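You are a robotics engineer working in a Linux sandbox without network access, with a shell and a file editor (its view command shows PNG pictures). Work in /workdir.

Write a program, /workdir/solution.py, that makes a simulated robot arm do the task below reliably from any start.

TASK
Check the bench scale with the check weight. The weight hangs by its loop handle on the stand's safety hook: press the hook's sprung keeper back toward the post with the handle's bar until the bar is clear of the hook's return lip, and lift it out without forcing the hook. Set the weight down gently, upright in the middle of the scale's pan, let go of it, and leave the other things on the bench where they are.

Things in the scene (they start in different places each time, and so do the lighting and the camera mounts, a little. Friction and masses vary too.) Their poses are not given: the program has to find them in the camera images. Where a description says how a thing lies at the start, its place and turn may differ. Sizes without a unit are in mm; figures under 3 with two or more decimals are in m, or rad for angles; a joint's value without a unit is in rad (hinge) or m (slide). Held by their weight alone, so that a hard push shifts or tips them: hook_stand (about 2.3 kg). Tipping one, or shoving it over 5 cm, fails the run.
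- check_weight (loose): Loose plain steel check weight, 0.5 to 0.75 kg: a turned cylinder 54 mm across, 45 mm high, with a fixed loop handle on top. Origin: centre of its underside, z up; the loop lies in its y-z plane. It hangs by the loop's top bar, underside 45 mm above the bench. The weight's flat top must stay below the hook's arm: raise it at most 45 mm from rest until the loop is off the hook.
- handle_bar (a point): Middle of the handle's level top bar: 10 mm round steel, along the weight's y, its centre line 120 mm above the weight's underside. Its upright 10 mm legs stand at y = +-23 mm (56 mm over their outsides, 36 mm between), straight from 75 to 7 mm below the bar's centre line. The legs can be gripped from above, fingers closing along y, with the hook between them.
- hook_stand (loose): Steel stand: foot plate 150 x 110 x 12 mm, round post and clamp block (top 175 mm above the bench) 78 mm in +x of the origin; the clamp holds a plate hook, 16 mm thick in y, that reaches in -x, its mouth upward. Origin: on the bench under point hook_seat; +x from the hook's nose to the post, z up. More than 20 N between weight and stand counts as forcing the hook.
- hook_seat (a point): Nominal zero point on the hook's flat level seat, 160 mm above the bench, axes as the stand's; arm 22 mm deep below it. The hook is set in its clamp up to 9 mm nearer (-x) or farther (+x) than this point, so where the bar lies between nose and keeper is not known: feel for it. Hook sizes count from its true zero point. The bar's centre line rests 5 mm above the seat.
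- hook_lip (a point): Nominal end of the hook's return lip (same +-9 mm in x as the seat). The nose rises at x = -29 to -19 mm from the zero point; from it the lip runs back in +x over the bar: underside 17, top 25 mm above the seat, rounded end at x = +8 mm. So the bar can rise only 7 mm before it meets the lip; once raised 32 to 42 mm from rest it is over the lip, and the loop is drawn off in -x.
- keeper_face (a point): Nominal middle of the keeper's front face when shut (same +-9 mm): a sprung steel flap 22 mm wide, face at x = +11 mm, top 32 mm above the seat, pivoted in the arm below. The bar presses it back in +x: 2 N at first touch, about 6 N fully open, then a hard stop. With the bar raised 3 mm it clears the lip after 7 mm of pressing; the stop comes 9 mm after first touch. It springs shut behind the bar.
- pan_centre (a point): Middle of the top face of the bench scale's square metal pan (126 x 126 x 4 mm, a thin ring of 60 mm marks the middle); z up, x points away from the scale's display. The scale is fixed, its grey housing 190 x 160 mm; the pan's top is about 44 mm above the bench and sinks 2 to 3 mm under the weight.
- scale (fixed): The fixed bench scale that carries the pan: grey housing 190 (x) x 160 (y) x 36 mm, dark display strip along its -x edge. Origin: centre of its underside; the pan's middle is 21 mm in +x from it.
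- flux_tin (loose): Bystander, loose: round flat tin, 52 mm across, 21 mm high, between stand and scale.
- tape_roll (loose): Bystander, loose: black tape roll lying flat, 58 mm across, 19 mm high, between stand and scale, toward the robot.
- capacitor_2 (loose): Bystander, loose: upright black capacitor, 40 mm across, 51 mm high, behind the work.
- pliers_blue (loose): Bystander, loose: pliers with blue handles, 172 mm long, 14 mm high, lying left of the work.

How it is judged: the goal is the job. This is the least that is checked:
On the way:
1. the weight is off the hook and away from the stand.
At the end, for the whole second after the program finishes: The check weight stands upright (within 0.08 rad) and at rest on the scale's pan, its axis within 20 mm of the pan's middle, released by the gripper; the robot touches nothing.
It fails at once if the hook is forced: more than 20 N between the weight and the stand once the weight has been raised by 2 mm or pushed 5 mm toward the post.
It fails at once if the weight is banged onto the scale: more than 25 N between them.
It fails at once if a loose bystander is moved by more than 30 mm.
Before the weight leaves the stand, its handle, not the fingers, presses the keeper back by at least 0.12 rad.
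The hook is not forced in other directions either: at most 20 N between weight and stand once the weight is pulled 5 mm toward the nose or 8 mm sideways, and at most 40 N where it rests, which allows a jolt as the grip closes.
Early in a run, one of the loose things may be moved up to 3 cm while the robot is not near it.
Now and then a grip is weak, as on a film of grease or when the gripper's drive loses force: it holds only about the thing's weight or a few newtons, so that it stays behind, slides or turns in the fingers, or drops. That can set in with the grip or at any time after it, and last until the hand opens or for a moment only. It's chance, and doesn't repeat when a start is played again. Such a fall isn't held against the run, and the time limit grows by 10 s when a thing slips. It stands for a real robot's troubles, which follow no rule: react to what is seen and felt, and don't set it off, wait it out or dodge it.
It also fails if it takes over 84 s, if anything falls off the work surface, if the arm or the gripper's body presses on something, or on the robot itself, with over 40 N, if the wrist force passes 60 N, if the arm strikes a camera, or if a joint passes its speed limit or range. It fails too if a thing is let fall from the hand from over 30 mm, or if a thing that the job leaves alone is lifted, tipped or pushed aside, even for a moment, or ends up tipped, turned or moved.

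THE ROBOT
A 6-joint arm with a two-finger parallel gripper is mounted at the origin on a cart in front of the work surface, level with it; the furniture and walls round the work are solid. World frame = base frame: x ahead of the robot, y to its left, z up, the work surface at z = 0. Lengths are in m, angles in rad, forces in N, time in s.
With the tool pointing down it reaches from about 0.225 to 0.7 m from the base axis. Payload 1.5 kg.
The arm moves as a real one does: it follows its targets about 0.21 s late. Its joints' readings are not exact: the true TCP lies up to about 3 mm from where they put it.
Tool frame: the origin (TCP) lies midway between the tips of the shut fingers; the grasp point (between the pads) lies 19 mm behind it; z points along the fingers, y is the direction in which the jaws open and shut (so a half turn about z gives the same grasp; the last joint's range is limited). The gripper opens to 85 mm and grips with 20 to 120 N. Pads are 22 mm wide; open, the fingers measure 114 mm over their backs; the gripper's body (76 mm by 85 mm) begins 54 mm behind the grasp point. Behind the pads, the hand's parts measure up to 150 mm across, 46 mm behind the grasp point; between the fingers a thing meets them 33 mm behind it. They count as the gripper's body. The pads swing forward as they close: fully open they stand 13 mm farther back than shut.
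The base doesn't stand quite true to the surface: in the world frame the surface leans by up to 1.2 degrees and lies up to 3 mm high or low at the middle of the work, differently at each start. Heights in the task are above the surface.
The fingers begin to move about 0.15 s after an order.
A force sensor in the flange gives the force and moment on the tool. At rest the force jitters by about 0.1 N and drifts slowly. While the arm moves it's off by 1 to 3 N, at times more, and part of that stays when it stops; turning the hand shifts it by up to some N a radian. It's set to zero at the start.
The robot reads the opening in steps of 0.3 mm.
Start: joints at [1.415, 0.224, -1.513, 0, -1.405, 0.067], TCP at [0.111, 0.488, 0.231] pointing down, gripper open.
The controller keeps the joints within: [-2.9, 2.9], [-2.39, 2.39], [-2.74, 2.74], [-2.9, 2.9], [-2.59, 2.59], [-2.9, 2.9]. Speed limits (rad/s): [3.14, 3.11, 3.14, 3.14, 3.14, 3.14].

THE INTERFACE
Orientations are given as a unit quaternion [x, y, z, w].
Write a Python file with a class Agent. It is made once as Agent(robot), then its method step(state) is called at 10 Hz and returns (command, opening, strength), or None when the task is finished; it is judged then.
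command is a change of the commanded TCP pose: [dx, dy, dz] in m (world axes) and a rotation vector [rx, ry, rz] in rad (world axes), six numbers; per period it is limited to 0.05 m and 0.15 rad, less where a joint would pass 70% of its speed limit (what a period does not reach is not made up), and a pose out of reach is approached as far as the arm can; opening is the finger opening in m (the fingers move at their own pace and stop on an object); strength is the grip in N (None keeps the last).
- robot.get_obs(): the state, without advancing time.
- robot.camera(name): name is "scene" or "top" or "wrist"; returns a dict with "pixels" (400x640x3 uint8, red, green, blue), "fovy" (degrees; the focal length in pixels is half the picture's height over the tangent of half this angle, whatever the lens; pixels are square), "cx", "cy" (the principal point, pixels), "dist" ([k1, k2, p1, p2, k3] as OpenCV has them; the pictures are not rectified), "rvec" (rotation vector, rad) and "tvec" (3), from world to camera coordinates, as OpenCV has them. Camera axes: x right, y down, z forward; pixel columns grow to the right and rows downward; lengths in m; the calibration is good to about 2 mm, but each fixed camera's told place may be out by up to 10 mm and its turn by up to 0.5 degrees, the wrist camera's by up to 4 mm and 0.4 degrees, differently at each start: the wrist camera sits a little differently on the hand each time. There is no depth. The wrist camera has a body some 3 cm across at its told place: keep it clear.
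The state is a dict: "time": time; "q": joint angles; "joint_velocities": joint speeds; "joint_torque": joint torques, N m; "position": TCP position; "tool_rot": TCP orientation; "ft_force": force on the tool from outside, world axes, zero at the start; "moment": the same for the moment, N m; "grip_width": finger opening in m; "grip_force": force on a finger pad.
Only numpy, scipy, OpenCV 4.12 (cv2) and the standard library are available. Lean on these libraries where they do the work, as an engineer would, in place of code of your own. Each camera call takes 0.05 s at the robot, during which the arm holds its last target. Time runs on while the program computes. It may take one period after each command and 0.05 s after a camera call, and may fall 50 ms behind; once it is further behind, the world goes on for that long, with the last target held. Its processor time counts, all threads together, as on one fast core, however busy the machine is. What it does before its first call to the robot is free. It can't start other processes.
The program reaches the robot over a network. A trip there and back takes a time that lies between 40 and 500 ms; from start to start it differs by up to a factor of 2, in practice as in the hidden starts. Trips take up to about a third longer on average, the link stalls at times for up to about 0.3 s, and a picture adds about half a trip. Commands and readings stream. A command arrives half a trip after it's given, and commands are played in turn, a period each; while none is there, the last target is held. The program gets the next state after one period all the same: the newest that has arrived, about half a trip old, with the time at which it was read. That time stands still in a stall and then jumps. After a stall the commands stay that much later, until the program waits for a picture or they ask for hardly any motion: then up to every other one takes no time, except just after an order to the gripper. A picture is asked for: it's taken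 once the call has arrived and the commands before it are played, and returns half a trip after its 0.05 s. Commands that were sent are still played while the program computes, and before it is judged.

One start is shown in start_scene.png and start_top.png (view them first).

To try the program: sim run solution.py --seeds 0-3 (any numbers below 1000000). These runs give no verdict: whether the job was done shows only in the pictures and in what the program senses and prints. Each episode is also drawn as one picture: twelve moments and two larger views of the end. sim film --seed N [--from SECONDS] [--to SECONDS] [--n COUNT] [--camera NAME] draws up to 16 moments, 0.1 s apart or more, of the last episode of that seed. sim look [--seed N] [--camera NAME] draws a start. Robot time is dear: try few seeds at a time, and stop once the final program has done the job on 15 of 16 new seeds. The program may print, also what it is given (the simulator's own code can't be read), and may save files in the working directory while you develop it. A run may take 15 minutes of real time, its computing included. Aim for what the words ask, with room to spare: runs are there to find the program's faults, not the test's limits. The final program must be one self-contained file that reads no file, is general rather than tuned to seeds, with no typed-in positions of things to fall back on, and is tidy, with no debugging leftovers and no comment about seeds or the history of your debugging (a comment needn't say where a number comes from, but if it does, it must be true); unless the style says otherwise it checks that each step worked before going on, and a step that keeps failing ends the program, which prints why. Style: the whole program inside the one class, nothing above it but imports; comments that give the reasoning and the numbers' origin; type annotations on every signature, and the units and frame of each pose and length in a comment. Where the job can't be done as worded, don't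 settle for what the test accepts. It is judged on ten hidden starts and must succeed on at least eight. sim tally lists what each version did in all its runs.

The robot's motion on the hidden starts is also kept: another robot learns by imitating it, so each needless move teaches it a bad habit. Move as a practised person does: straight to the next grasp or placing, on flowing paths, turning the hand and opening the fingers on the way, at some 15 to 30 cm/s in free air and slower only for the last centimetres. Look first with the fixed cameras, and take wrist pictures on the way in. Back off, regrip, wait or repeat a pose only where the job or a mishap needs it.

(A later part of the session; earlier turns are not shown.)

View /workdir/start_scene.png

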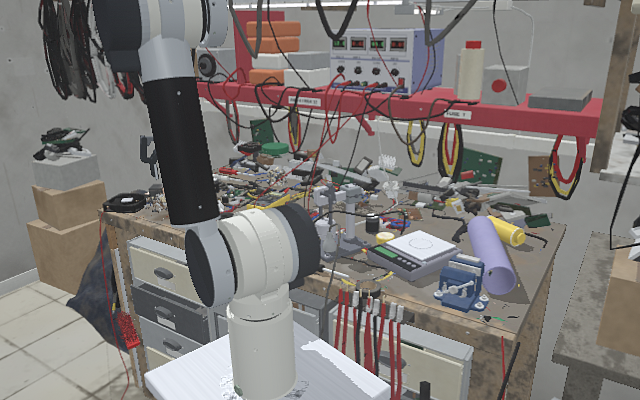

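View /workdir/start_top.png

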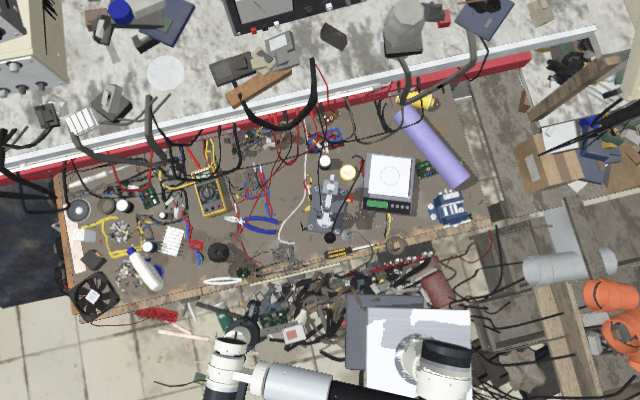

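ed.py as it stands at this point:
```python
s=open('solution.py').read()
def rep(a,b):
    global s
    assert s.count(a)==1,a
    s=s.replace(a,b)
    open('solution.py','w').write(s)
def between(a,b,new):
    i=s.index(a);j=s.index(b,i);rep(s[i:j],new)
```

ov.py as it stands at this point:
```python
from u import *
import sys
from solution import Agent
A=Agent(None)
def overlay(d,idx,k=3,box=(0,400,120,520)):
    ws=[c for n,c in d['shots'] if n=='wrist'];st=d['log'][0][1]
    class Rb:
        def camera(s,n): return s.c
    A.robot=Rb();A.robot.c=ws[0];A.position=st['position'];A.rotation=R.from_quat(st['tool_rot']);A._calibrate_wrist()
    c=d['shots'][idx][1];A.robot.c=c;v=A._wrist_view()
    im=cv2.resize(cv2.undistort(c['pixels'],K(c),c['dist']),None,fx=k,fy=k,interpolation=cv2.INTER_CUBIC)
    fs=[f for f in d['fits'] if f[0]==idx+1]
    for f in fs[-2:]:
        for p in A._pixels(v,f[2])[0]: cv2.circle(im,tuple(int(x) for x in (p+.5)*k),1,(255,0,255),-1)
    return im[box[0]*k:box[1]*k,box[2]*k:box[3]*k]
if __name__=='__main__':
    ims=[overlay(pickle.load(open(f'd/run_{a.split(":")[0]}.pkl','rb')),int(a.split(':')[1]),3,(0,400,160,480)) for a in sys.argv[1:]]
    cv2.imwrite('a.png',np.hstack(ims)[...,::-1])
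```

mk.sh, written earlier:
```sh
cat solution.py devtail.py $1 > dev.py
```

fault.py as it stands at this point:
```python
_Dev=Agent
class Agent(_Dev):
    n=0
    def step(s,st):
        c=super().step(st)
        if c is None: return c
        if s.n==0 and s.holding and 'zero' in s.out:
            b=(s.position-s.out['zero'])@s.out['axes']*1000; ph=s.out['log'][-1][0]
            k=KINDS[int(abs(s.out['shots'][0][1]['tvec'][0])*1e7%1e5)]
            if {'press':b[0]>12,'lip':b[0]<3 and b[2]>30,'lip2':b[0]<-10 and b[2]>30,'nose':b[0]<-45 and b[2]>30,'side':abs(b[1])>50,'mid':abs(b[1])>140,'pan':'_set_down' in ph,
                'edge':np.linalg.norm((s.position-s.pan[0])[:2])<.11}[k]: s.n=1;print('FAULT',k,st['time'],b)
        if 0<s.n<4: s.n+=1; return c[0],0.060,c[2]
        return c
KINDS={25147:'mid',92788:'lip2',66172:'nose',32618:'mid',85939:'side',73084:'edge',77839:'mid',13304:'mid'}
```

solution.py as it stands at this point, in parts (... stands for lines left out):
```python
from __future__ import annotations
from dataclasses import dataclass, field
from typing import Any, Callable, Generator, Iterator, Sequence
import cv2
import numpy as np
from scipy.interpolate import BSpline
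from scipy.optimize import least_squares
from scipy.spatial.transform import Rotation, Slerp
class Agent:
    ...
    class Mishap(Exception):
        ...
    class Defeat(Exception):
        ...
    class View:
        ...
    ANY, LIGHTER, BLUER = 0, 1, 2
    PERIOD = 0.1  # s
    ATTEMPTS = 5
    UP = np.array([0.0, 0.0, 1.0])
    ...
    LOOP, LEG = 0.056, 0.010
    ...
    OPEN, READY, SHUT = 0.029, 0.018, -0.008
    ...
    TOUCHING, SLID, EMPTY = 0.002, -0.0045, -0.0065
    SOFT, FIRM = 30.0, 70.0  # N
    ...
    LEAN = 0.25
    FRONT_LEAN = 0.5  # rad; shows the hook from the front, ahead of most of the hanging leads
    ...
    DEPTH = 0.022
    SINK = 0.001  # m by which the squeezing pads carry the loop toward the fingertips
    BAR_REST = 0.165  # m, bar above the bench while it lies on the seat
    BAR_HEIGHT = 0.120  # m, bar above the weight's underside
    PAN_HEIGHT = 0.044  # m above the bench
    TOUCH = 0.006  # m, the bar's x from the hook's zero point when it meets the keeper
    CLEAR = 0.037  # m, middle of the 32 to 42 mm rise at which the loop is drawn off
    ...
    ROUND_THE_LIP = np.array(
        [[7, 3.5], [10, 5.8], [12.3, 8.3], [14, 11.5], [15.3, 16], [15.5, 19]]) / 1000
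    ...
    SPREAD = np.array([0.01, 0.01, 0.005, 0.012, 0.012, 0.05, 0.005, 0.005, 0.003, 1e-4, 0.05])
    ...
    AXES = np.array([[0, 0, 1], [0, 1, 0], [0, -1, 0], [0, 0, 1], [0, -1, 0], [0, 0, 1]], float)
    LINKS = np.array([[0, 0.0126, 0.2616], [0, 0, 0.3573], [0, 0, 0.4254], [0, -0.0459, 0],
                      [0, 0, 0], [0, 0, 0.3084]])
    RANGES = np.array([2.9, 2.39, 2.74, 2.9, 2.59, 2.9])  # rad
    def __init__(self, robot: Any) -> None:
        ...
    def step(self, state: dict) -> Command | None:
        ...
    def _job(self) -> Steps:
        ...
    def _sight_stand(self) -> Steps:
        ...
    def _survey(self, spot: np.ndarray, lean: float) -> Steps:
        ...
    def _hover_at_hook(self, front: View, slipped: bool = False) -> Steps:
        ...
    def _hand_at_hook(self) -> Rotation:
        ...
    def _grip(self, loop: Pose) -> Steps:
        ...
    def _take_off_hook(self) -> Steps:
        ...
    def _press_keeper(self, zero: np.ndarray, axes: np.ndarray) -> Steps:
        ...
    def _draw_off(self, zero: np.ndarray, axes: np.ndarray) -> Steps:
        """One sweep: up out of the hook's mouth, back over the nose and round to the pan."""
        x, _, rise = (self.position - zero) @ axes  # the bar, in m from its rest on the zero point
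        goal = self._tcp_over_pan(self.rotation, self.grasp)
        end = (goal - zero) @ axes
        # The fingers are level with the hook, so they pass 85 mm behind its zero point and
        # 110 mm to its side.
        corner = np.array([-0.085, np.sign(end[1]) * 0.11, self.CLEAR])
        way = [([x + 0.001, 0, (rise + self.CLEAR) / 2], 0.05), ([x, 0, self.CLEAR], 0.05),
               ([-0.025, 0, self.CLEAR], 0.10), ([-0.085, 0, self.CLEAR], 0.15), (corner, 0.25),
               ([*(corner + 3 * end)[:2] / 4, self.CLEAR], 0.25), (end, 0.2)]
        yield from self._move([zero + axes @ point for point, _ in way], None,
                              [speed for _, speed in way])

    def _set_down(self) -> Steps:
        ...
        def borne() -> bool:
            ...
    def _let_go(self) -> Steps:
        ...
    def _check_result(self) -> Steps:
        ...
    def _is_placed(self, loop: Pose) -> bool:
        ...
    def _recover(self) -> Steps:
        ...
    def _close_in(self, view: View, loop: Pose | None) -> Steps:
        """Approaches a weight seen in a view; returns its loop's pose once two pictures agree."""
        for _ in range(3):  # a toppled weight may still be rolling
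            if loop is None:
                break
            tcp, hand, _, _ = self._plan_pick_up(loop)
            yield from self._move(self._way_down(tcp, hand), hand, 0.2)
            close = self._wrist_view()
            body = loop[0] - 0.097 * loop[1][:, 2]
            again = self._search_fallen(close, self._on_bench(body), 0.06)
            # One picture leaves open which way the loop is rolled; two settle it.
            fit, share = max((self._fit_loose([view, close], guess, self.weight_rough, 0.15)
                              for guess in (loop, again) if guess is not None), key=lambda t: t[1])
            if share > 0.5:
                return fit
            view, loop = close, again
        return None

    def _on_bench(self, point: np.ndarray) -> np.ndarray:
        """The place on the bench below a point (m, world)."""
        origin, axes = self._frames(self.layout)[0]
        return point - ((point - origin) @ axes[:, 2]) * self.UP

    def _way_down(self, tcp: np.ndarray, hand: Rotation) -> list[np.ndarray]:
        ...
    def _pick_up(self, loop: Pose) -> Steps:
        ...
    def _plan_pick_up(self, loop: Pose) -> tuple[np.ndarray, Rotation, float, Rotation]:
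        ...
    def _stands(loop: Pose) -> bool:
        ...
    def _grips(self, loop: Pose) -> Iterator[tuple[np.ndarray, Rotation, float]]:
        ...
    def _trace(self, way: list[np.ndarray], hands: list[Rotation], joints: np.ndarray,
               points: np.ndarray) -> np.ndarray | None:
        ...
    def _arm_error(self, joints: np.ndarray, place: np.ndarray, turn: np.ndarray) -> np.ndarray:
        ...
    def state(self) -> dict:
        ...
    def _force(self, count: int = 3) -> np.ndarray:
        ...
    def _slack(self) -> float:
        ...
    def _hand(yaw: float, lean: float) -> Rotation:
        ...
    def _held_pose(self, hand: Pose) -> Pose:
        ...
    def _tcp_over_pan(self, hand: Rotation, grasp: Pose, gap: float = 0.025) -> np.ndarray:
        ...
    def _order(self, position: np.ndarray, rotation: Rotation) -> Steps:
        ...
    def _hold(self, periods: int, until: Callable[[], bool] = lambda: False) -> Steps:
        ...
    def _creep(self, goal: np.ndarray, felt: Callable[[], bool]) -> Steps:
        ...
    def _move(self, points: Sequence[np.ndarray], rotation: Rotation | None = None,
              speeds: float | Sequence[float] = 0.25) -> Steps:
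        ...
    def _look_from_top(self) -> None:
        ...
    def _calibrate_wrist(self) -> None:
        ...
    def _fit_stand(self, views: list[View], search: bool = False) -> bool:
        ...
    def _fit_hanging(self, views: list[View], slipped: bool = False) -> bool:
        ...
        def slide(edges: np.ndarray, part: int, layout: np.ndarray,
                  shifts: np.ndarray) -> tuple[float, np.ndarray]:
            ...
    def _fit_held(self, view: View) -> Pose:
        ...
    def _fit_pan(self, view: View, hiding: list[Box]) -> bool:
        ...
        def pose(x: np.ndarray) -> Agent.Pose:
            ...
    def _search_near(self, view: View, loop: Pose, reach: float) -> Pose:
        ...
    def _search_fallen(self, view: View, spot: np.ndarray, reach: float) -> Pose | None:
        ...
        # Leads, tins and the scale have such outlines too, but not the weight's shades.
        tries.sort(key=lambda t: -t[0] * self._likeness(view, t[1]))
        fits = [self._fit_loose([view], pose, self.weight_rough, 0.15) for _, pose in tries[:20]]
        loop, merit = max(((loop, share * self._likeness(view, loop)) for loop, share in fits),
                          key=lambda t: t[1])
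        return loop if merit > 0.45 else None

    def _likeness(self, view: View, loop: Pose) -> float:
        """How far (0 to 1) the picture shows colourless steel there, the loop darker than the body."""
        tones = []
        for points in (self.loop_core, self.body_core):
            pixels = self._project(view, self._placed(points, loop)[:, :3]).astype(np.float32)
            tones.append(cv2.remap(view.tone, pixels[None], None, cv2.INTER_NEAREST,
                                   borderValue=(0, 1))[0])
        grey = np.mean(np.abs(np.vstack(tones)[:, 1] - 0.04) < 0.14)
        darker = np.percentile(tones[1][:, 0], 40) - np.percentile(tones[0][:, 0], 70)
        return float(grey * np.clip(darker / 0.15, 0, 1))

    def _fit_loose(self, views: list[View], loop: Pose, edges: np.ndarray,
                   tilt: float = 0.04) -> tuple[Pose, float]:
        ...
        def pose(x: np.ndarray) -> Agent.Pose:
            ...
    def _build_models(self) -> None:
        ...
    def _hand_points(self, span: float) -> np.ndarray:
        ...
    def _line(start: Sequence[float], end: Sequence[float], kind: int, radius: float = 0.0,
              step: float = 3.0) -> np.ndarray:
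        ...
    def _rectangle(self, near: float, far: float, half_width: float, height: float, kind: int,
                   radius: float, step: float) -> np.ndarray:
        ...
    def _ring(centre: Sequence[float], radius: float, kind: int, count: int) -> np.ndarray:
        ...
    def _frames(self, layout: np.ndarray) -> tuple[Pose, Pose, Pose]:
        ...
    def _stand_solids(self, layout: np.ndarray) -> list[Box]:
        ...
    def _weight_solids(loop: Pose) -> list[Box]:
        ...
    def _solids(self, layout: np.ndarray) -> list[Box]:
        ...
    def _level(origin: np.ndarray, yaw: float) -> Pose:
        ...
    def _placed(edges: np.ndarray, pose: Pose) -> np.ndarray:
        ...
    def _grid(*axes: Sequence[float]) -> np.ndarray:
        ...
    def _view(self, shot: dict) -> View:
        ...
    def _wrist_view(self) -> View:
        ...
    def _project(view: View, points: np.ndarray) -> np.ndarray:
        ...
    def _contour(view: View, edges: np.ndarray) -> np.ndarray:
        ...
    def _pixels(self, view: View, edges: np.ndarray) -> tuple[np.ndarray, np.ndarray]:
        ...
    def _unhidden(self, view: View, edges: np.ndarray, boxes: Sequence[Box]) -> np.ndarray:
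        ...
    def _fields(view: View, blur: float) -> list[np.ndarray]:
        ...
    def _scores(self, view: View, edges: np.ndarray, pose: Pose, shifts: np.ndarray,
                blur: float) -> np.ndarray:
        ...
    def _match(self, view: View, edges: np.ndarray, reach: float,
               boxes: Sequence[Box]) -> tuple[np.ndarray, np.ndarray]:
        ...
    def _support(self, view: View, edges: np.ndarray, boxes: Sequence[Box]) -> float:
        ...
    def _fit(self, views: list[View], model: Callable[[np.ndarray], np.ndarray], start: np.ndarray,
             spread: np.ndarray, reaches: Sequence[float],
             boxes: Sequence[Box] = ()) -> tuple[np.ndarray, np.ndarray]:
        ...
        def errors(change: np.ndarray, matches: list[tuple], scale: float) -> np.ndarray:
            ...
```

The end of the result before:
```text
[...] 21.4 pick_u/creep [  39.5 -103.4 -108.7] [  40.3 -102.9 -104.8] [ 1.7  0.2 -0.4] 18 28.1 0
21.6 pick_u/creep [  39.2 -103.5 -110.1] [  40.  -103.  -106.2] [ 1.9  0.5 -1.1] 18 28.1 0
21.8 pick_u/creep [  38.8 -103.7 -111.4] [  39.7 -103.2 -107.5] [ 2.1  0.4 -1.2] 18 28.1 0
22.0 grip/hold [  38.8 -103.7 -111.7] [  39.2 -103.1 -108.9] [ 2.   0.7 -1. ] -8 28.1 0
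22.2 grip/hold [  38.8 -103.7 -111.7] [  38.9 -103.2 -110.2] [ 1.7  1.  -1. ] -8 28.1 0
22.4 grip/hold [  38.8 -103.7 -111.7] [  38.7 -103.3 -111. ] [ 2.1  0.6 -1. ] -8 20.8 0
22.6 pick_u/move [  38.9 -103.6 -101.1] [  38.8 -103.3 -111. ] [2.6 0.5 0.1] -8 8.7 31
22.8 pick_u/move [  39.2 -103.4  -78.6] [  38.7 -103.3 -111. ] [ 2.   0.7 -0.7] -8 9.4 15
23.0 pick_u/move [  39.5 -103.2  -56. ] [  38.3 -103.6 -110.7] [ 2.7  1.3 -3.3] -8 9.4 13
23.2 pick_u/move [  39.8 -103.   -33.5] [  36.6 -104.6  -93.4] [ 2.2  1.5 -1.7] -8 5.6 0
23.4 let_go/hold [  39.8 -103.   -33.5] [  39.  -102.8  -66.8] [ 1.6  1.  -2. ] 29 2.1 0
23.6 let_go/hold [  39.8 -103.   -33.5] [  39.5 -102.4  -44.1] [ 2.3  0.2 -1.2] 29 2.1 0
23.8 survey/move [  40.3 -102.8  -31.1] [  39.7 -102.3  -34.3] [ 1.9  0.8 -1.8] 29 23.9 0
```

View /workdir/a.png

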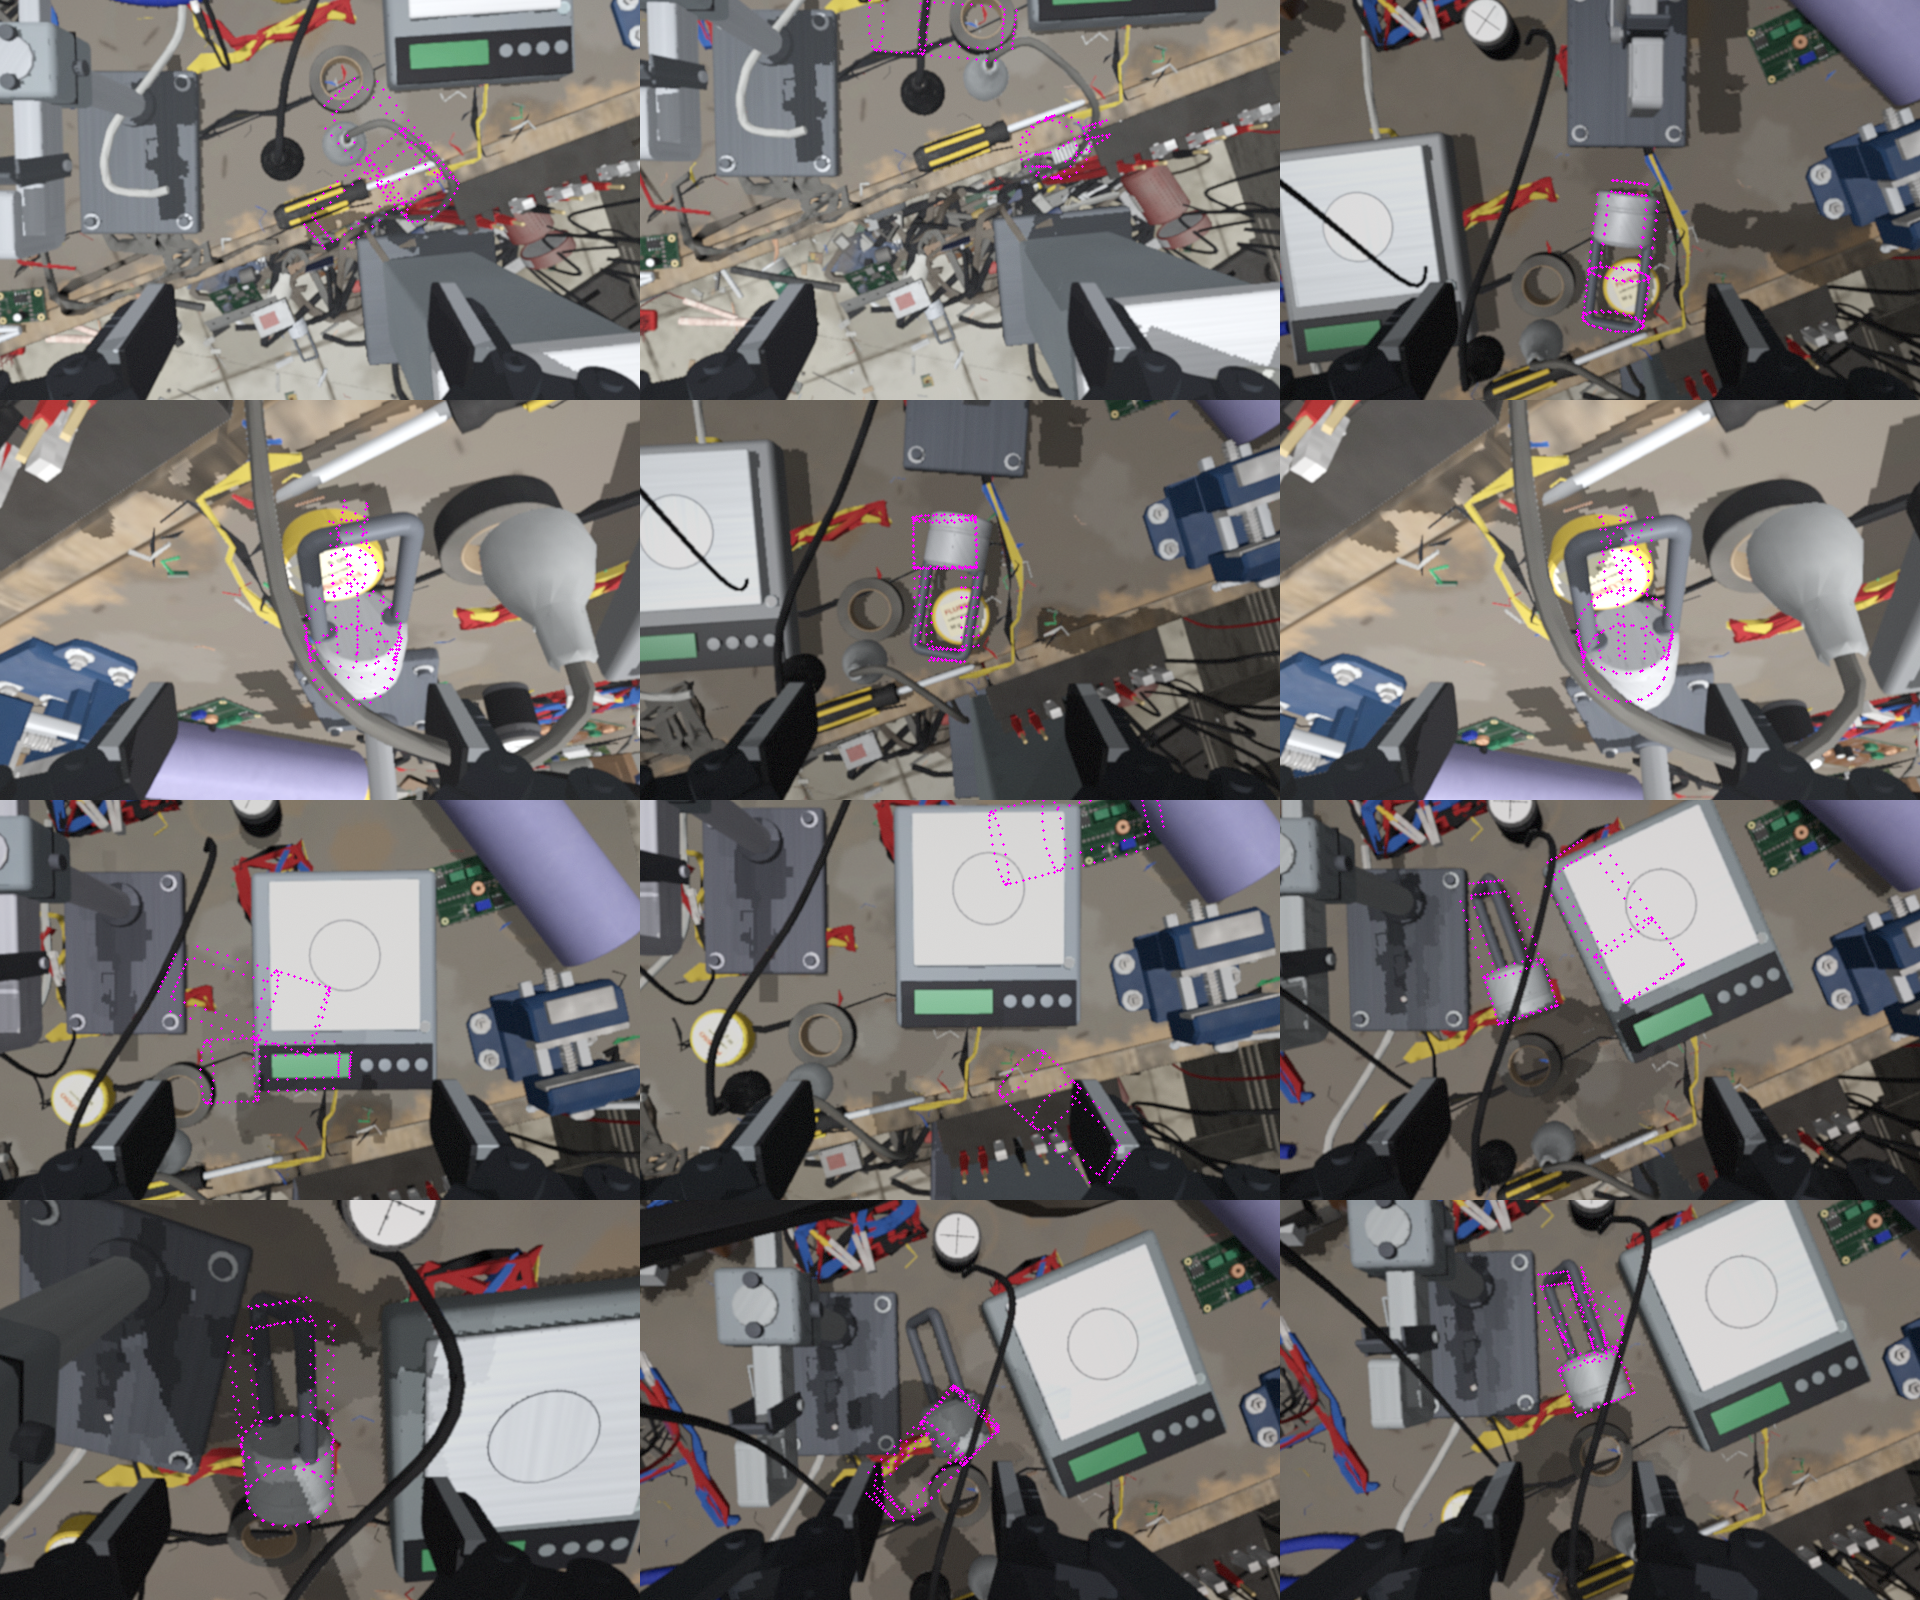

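```bash
cd /workdir; python3 - <<'E'
from ed import rep,between
between("        # The fingers are level with the hook, so they pass","        yield from self._move([zero + axes @ point",'''        # The fingers are level with the hook and reach 17 mm ahead of the bar. Turning 65 mm
        # behind the zero point and 90 mm to the side keeps them over 10 mm from the nose.
        corner = np.array([-0.065, np.sign(end[1]) * 0.09, self.CLEAR])
        way = [([x + 0.001, 0, (rise + self.CLEAR) / 2], 0.05), ([x, 0, self.CLEAR], 0.05),
               ([-0.025, 0, self.CLEAR], 0.10), ([corner[0], 0, self.CLEAR], 0.12), (corner, 0.2),
               ([*(corner + 3 * end)[:2] / 4, self.CLEAR], 0.25), (end, 0.2)]
''')
E
cat > t10.py <<'E'
from ov import *
ims=[]
for f,i,j in(('d/f3/run_66172.pkl',4,5),('d/f3/run_66172.pkl',6,7),('d/f2/run_73084.pkl',4,5),('d/f2/run_85939.pkl',4,5),('d/f3/run_13304.pkl',4,5),('d/f2/run_32618.pkl',6,7)):
    d=pickle.load(open(f,'rb'));d['fits']=[];A.layout=d['layout'].copy();A.pan=d['pan']
    overlay(d,i);v=A._wrist_view();im=overlay(d,j,1,(0,400,0,640)).copy();c=A._wrist_view()
    loop=A._search_fallen(v,A._on_bench(v.hand[0]+[.045,0,0]),.15)
    if loop is None: print(f,'none');ims.append(im);continue
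    again=A._search_fallen(c,A._on_bench(loop[0]-.097*loop[1][:,2]),.06)
    rs=[A._fit_loose([v,c],g,A.weight_rough,.15) for g in(loop,again) if g is not None]
    print(f,[(g[0].round(3),R.from_matrix(g[1]).as_euler('ZYZ').round(2)) for g in (loop,again) if g is not None],[round(r[1],2) for r in rs])
    p=max(rs,key=lambda t:t[1])[0]
    for q in A._pixels(c,A._placed(A.weight_rough,p))[0]: cv2.circle(im,tuple(int(x+.5) for x in q),1,(255,0,255),-1)
    ims.append(im)
cv2.imwrite('a.png',np.vstack([np.hstack(ims[:3]),np.hstack(ims[3:6])])[...,::-1])
E
python3 t10.py
```

View /workdir/a.png

```text
d/f3/run_66172.pkl [(array([0.363, 0.167, 0.025]), array([2.9 , 1.57, 0.22])), (array([0.362, 0.17 , 0.023]), array([2.92, 1.57, 0.17]))] [0.26, 0.42]
d/f3/run_66172.pkl [(array([0.363, 0.168, 0.024]), array([2.9 , 1.52, 0.14]))] [0.28]
d/f2/run_73084.pkl [(array([0.409, 0.123, 0.024]), array([-1.7 ,  1.55, -0.58]))] [0.3]
d/f2/run_85939.pkl [(array([0.5  , 0.046, 0.03 ]), array([-1.39,  1.54,  1.03]))] [0.37]
d/f3/run_13304.pkl [(array([0.591, 0.255, 0.027]), array([ 0.16,  1.49, -0.99])), (array([0.591, 0.255, 0.024]), array([ 0.18,  1.59, -0.96]))] [0.56, 0.65]
d/f2/run_32618.pkl [(array([0.443, 0.215, 0.117]), array([ 2.73,  0.02, -2.46]))] [0.64]
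```

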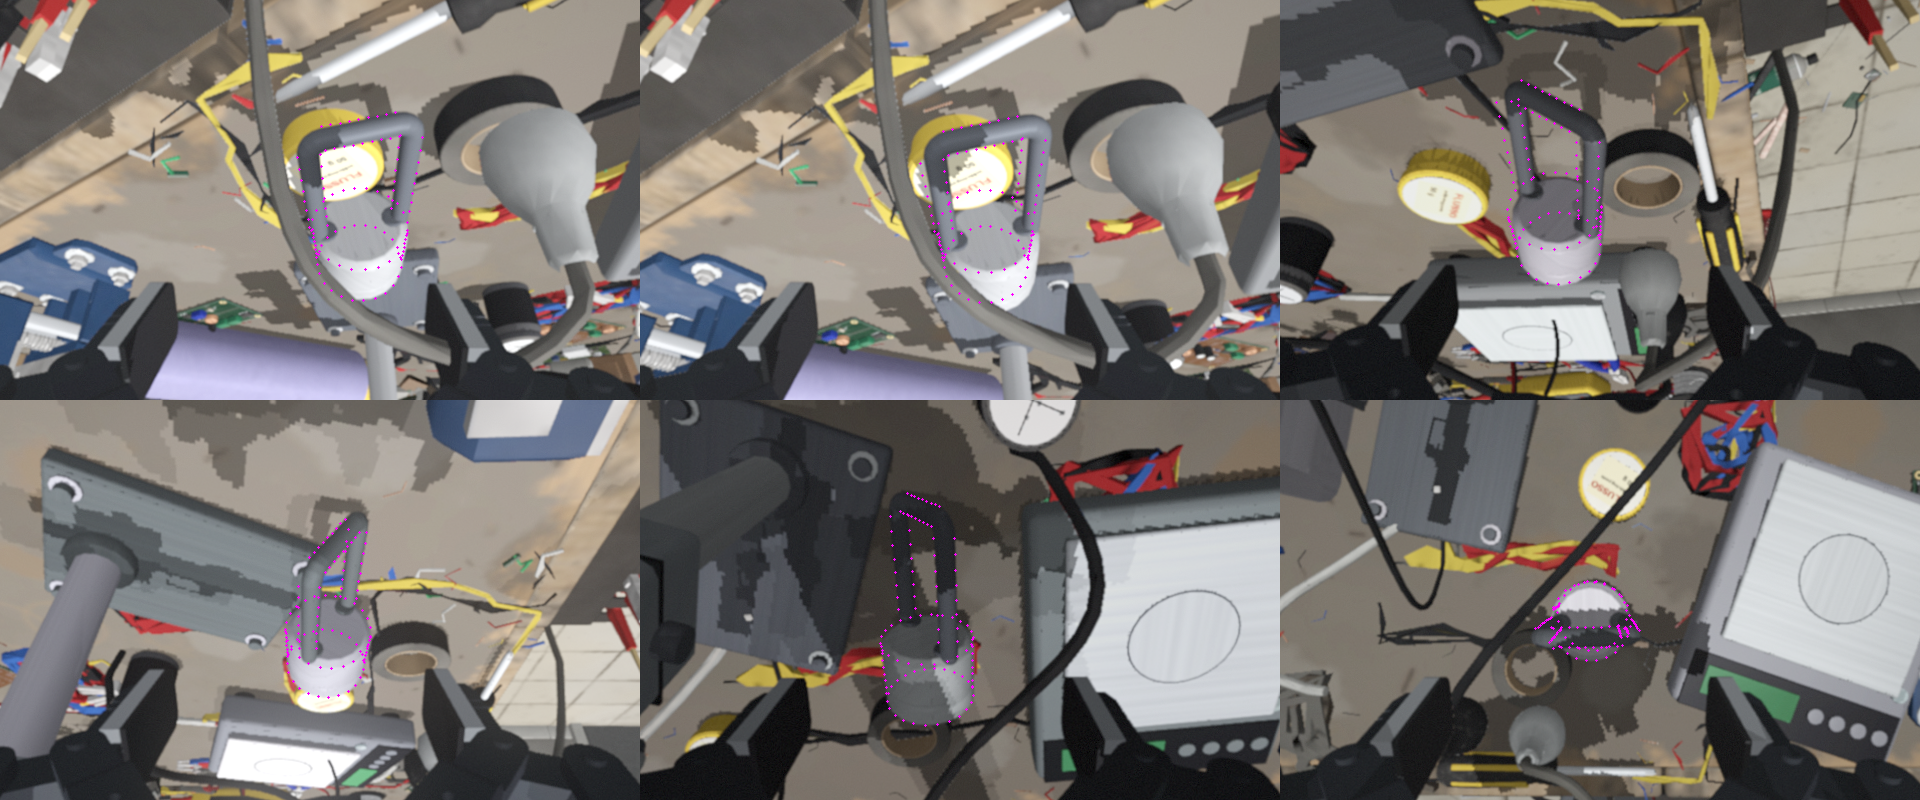

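```bash
cd /workdir; python3 - <<'E'
from ed import rep,between
between("            close = self._wrist_view()\n            body","    def _on_bench",'''            close = self._wrist_view()
            fit = self._refit_fallen(view, close, loop)
            if fit is not None and np.linalg.norm(fit[0] - loop[0]) < 0.012:
                return fit
            view, loop = close, fit
        return None

''')
rep('''    def _likeness''','''    def _refit_fallen(self, earlier: View, close: View, loop: Pose) -> Pose | None:
        """The loop's pose in a close picture, given its pose in an earlier one."""
        # One picture leaves open which way the loop is rolled; two settle it. The last word is
        # the close one's, as the arm's own errors shift with the hand's turn.
        rolls = Rotation.from_euler("z", np.arange(6)[:, None] * np.pi / 6).as_matrix()
        guesses = [self._fit_loose([earlier, close], (loop[0], loop[1] @ roll), self.weight_rough,
                                   0.15)[0] for roll in rolls]
        body = loop[0] - 0.097 * loop[1][:, 2]
        guesses.append(self._search_fallen(close, self._on_bench(body), 0.06) or loop)
        fit, share = max((self._fit_loose([close], guess, self.weight_rough, 0.1)
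                          for guess in guesses), key=lambda t: t[1])
        return fit if share > 0.45 else None

    def _likeness''')
s=open('t10.py').read()
i=s.index("    again=");j=s.index("    for q in")
s=s[:i]+"    p=A._refit_fallen(v,c,loop)\n    if p is None: print(f,'None');ims.append(im);continue\n    print(f,[(g[0].round(3),R.from_matrix(g[1]).as_euler('ZYZ').round(2)) for g in (loop,p)],A._support(c,A._placed(A.weight_rough,p),A._weight_solids(p)))\n"+s[j:]
open('t10.py','w').write(s)
E
python3 t10.py; sed -i "s/25147:'mid'/25147:'edge'/; s/77839:'mid'/77839:'edge'/; s/92788:'lip2'/92788:'mid'/" fault.py; sh mk.sh fault.py; sim run dev.py --seeds 1-5,7 | cut -c1-300
```

```text
d/f3/run_66172.pkl [(array([0.363, 0.167, 0.025]), array([2.9 , 1.57, 0.22])), (array([0.362, 0.171, 0.023]), array([2.91, 1.58, 0.16]))] 0.5841584158415841
d/f3/run_66172.pkl None
d/f2/run_73084.pkl [(array([0.409, 0.123, 0.024]), array([-1.7 ,  1.55, -0.58])), (array([0.407, 0.129, 0.016]), array([-1.7 ,  1.61, -0.59]))] 0.5686274509803921
d/f2/run_85939.pkl [(array([0.5  , 0.046, 0.03 ]), array([-1.39,  1.54,  1.03])), (array([0.497, 0.045, 0.031]), array([-1.39,  1.57,  1.03]))] 0.6534653465346535
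d/f3/run_13304.pkl [(array([0.591, 0.255, 0.027]), array([ 0.16,  1.49, -0.99])), (array([0.591, 0.255, 0.024]), array([ 0.18,  1.59, -0.96]))] 0.6730769230769231
d/f2/run_32618.pkl [(array([0.443, 0.215, 0.117]), array([ 2.73,  0.02, -2.46])), (array([0.443, 0.215, 0.113]), array([-3.01,  0.02, -2.98]))] 0.7361111111111112
seed 1: ran (41.98 s, 9.06 s of it while the program computed)
  peaks (forces smoothed over 0.04 s; joint_speed as a share of its limit): {'wrist_N': 10.68, 'joint_speed': 0.65}
  printed:
      press 6.5-8.1 s gap 2.0 push 4.0 pull 7.0 down 7.2 endx 15.5
    FAULT mid 10.1167 [ -56.57437422 -148.07632457   37.        ]
    10.8 s: the weight slipped out of the fingers; looking for the weight again.
    The weight stands in the middle of the pan.
      final foot-pan [-5.9  2.6  0. ] tilt [ 0.039 -0.001]
      id 92788 weak [] [[0.87], [0.86], [0.78], [0.8, 0.79], [0.72, 0.7], [0.84], [0.52], [0.64]] [[0.42], [0.69], [0.67]]
seed 2: ran (37.07 s, 3.57 s of it while the program computed)
  peaks (forces smoothed over 0.04 s; joint_speed as a share of its limit): {'wrist_N': 8.52, 'joint_speed': 0.3}
  printed:
      press 7.8-9.9 s gap 7.3 push 4.1 pull 6.7 down 8.6 endx 15.5
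    FAULT nose 11.0417 [-53.06332011   2.33107937  37.        ]
    11.8 s: the weight slipped out of the fingers; looking for the weight again.
    The weight stands in the middle of the pan.
      final foot-pan [0.3 7.7 1.6] tilt [-0.011 -0.085]
      id 66172 weak [7.0, 11.7] [[0.89], [0.94], [0.91], [0.89, 0.89], [0.86, 0.8], [0.95], [0.77], [0.71]] [[0.48], [0.6], [0.59]]
seed 3: ran (33.41 s, 4.01 s of it while the program computed)
  peaks (forces smoothed over 0.04 s; joint_speed as a share of its limit): {'wrist_N': 8.03, 'joint_speed': 0.5}
  printed:
      press 7.4-9.3 s gap 2.9 push 3.7 pull 6.9 down 8.9 endx 15.5
    FAULT mid 11.275 [ -47.73396554 -144.50825162   37.        ]
    12.1 s: the weight slipped out of the fingers; looking for the weight again.
    The weight stands in the middle of the pan.
      final foot-pan [-0.7  0.4  0.5] tilt [-0.023 -0.027]
      id 32618 weak [11.7] [[0.84], [0.82], [0.81], [0.78, 0.81], [0.72, 0.75], [0.89], [0.35], [0.63]] [[0.59], [0.61], [0.61]]
seed 4: ran (16.44 s, 2.08 s of it while the program computed)
  peaks (forces smoothed over 0.04 s; joint_speed as a share of its limit): {'wrist_N': 9.27, 'joint_speed': 0.18}
  printed:
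      press 7.4-9.6 s gap 11.2 push 4.0 pull 7.0 down 9.6 endx 15.5
    FAULT side 11.1083 [-65.0933828   50.41013221  37.        ]
    11.8 s: the weight slipped out of the fingers; looking for the weight again.
    Giving up: the fallen weight lies where the hand can't grip it.
      final foot-pan [ -19.3 -224.7  -15.9] tilt [0.982 0.186]
      id 85939 weak [] [[0.82], [0.89], [0.85], [0.84, 0.9], [0.77, 0.8], [0.85], [0.73], [0.73]] [[0.42], [0.4], [0.33]]
seed 5: ran (32.54 s, 3.02 s of it while the program computed)
  peaks (forces smoothed over 0.04 s; joint_speed as a share of its limit): {'wrist_N': 19.62, 'joint_speed': 0.27}
  printed:
      press 7.2-9.5 s gap 14.0 push 3.5 pull 8.1 down 8.9 endx 15.5
    FAULT edge 11.7833 [ -9.07658603 208.75891435  36.08763874]
    12.5 s: the weight slipped out of the fingers; looking for the weight again.
    The weight stands in the middle of the pan.
      final foot-pan [0.5 1.  0.2] tilt [ 0.026 -0.032]
      id 73084 weak [] [[0.79], [0.87], [0.85], [0.85, 0.84], [0.78, 0.82], [0.91], [0.6], [0.54]] [[0.44], [0.6], [0.71]]
seed 7: ran (16.89 s, 1.88 s of it while the program computed)
  peaks (forces smoothed over 0.04 s; joint_speed as a share of its limit): {'wrist_N': 8.09, 'joint_speed': 0.21}
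  printed:
      press 7.2-9.4 s gap 9.7 push 3.2 pull 8.4 down 8.0 endx 15.5
    FAULT mid 11.525 [  -7.22884178 -147.30441174   36.94726419]
    12.3 s: the weight slipped out of the fingers; looking for the weight again.
    Giving up: the fallen weight lies where the hand can't grip it.
      final foot-pan [ 36.1 -29.   31. ] tilt [-0.766 -0.377]
      id 13304 weak [12.2] [[0.84], [0.86], [0.85], [0.86, 0.84], [0.75, 0.75], [0.88], [0.62], [0.43]] [[0.42], [0.28], [0.27]]
seed 1 drawn, picture: /workdir/pics/film_55_1.png
seed 2 drawn, picture: /workdir/pics/film_55_2.png
seed 3 drawn, picture: /workdir/pics/film_55_3.png
seed 4 drawn, picture: /workdir/pics/film_55_4.png
seed 5 drawn, picture: /workdir/pics/film_55_5.png
seed 7 drawn, picture: /workdir/pics/film_55_7.png
6 run
```

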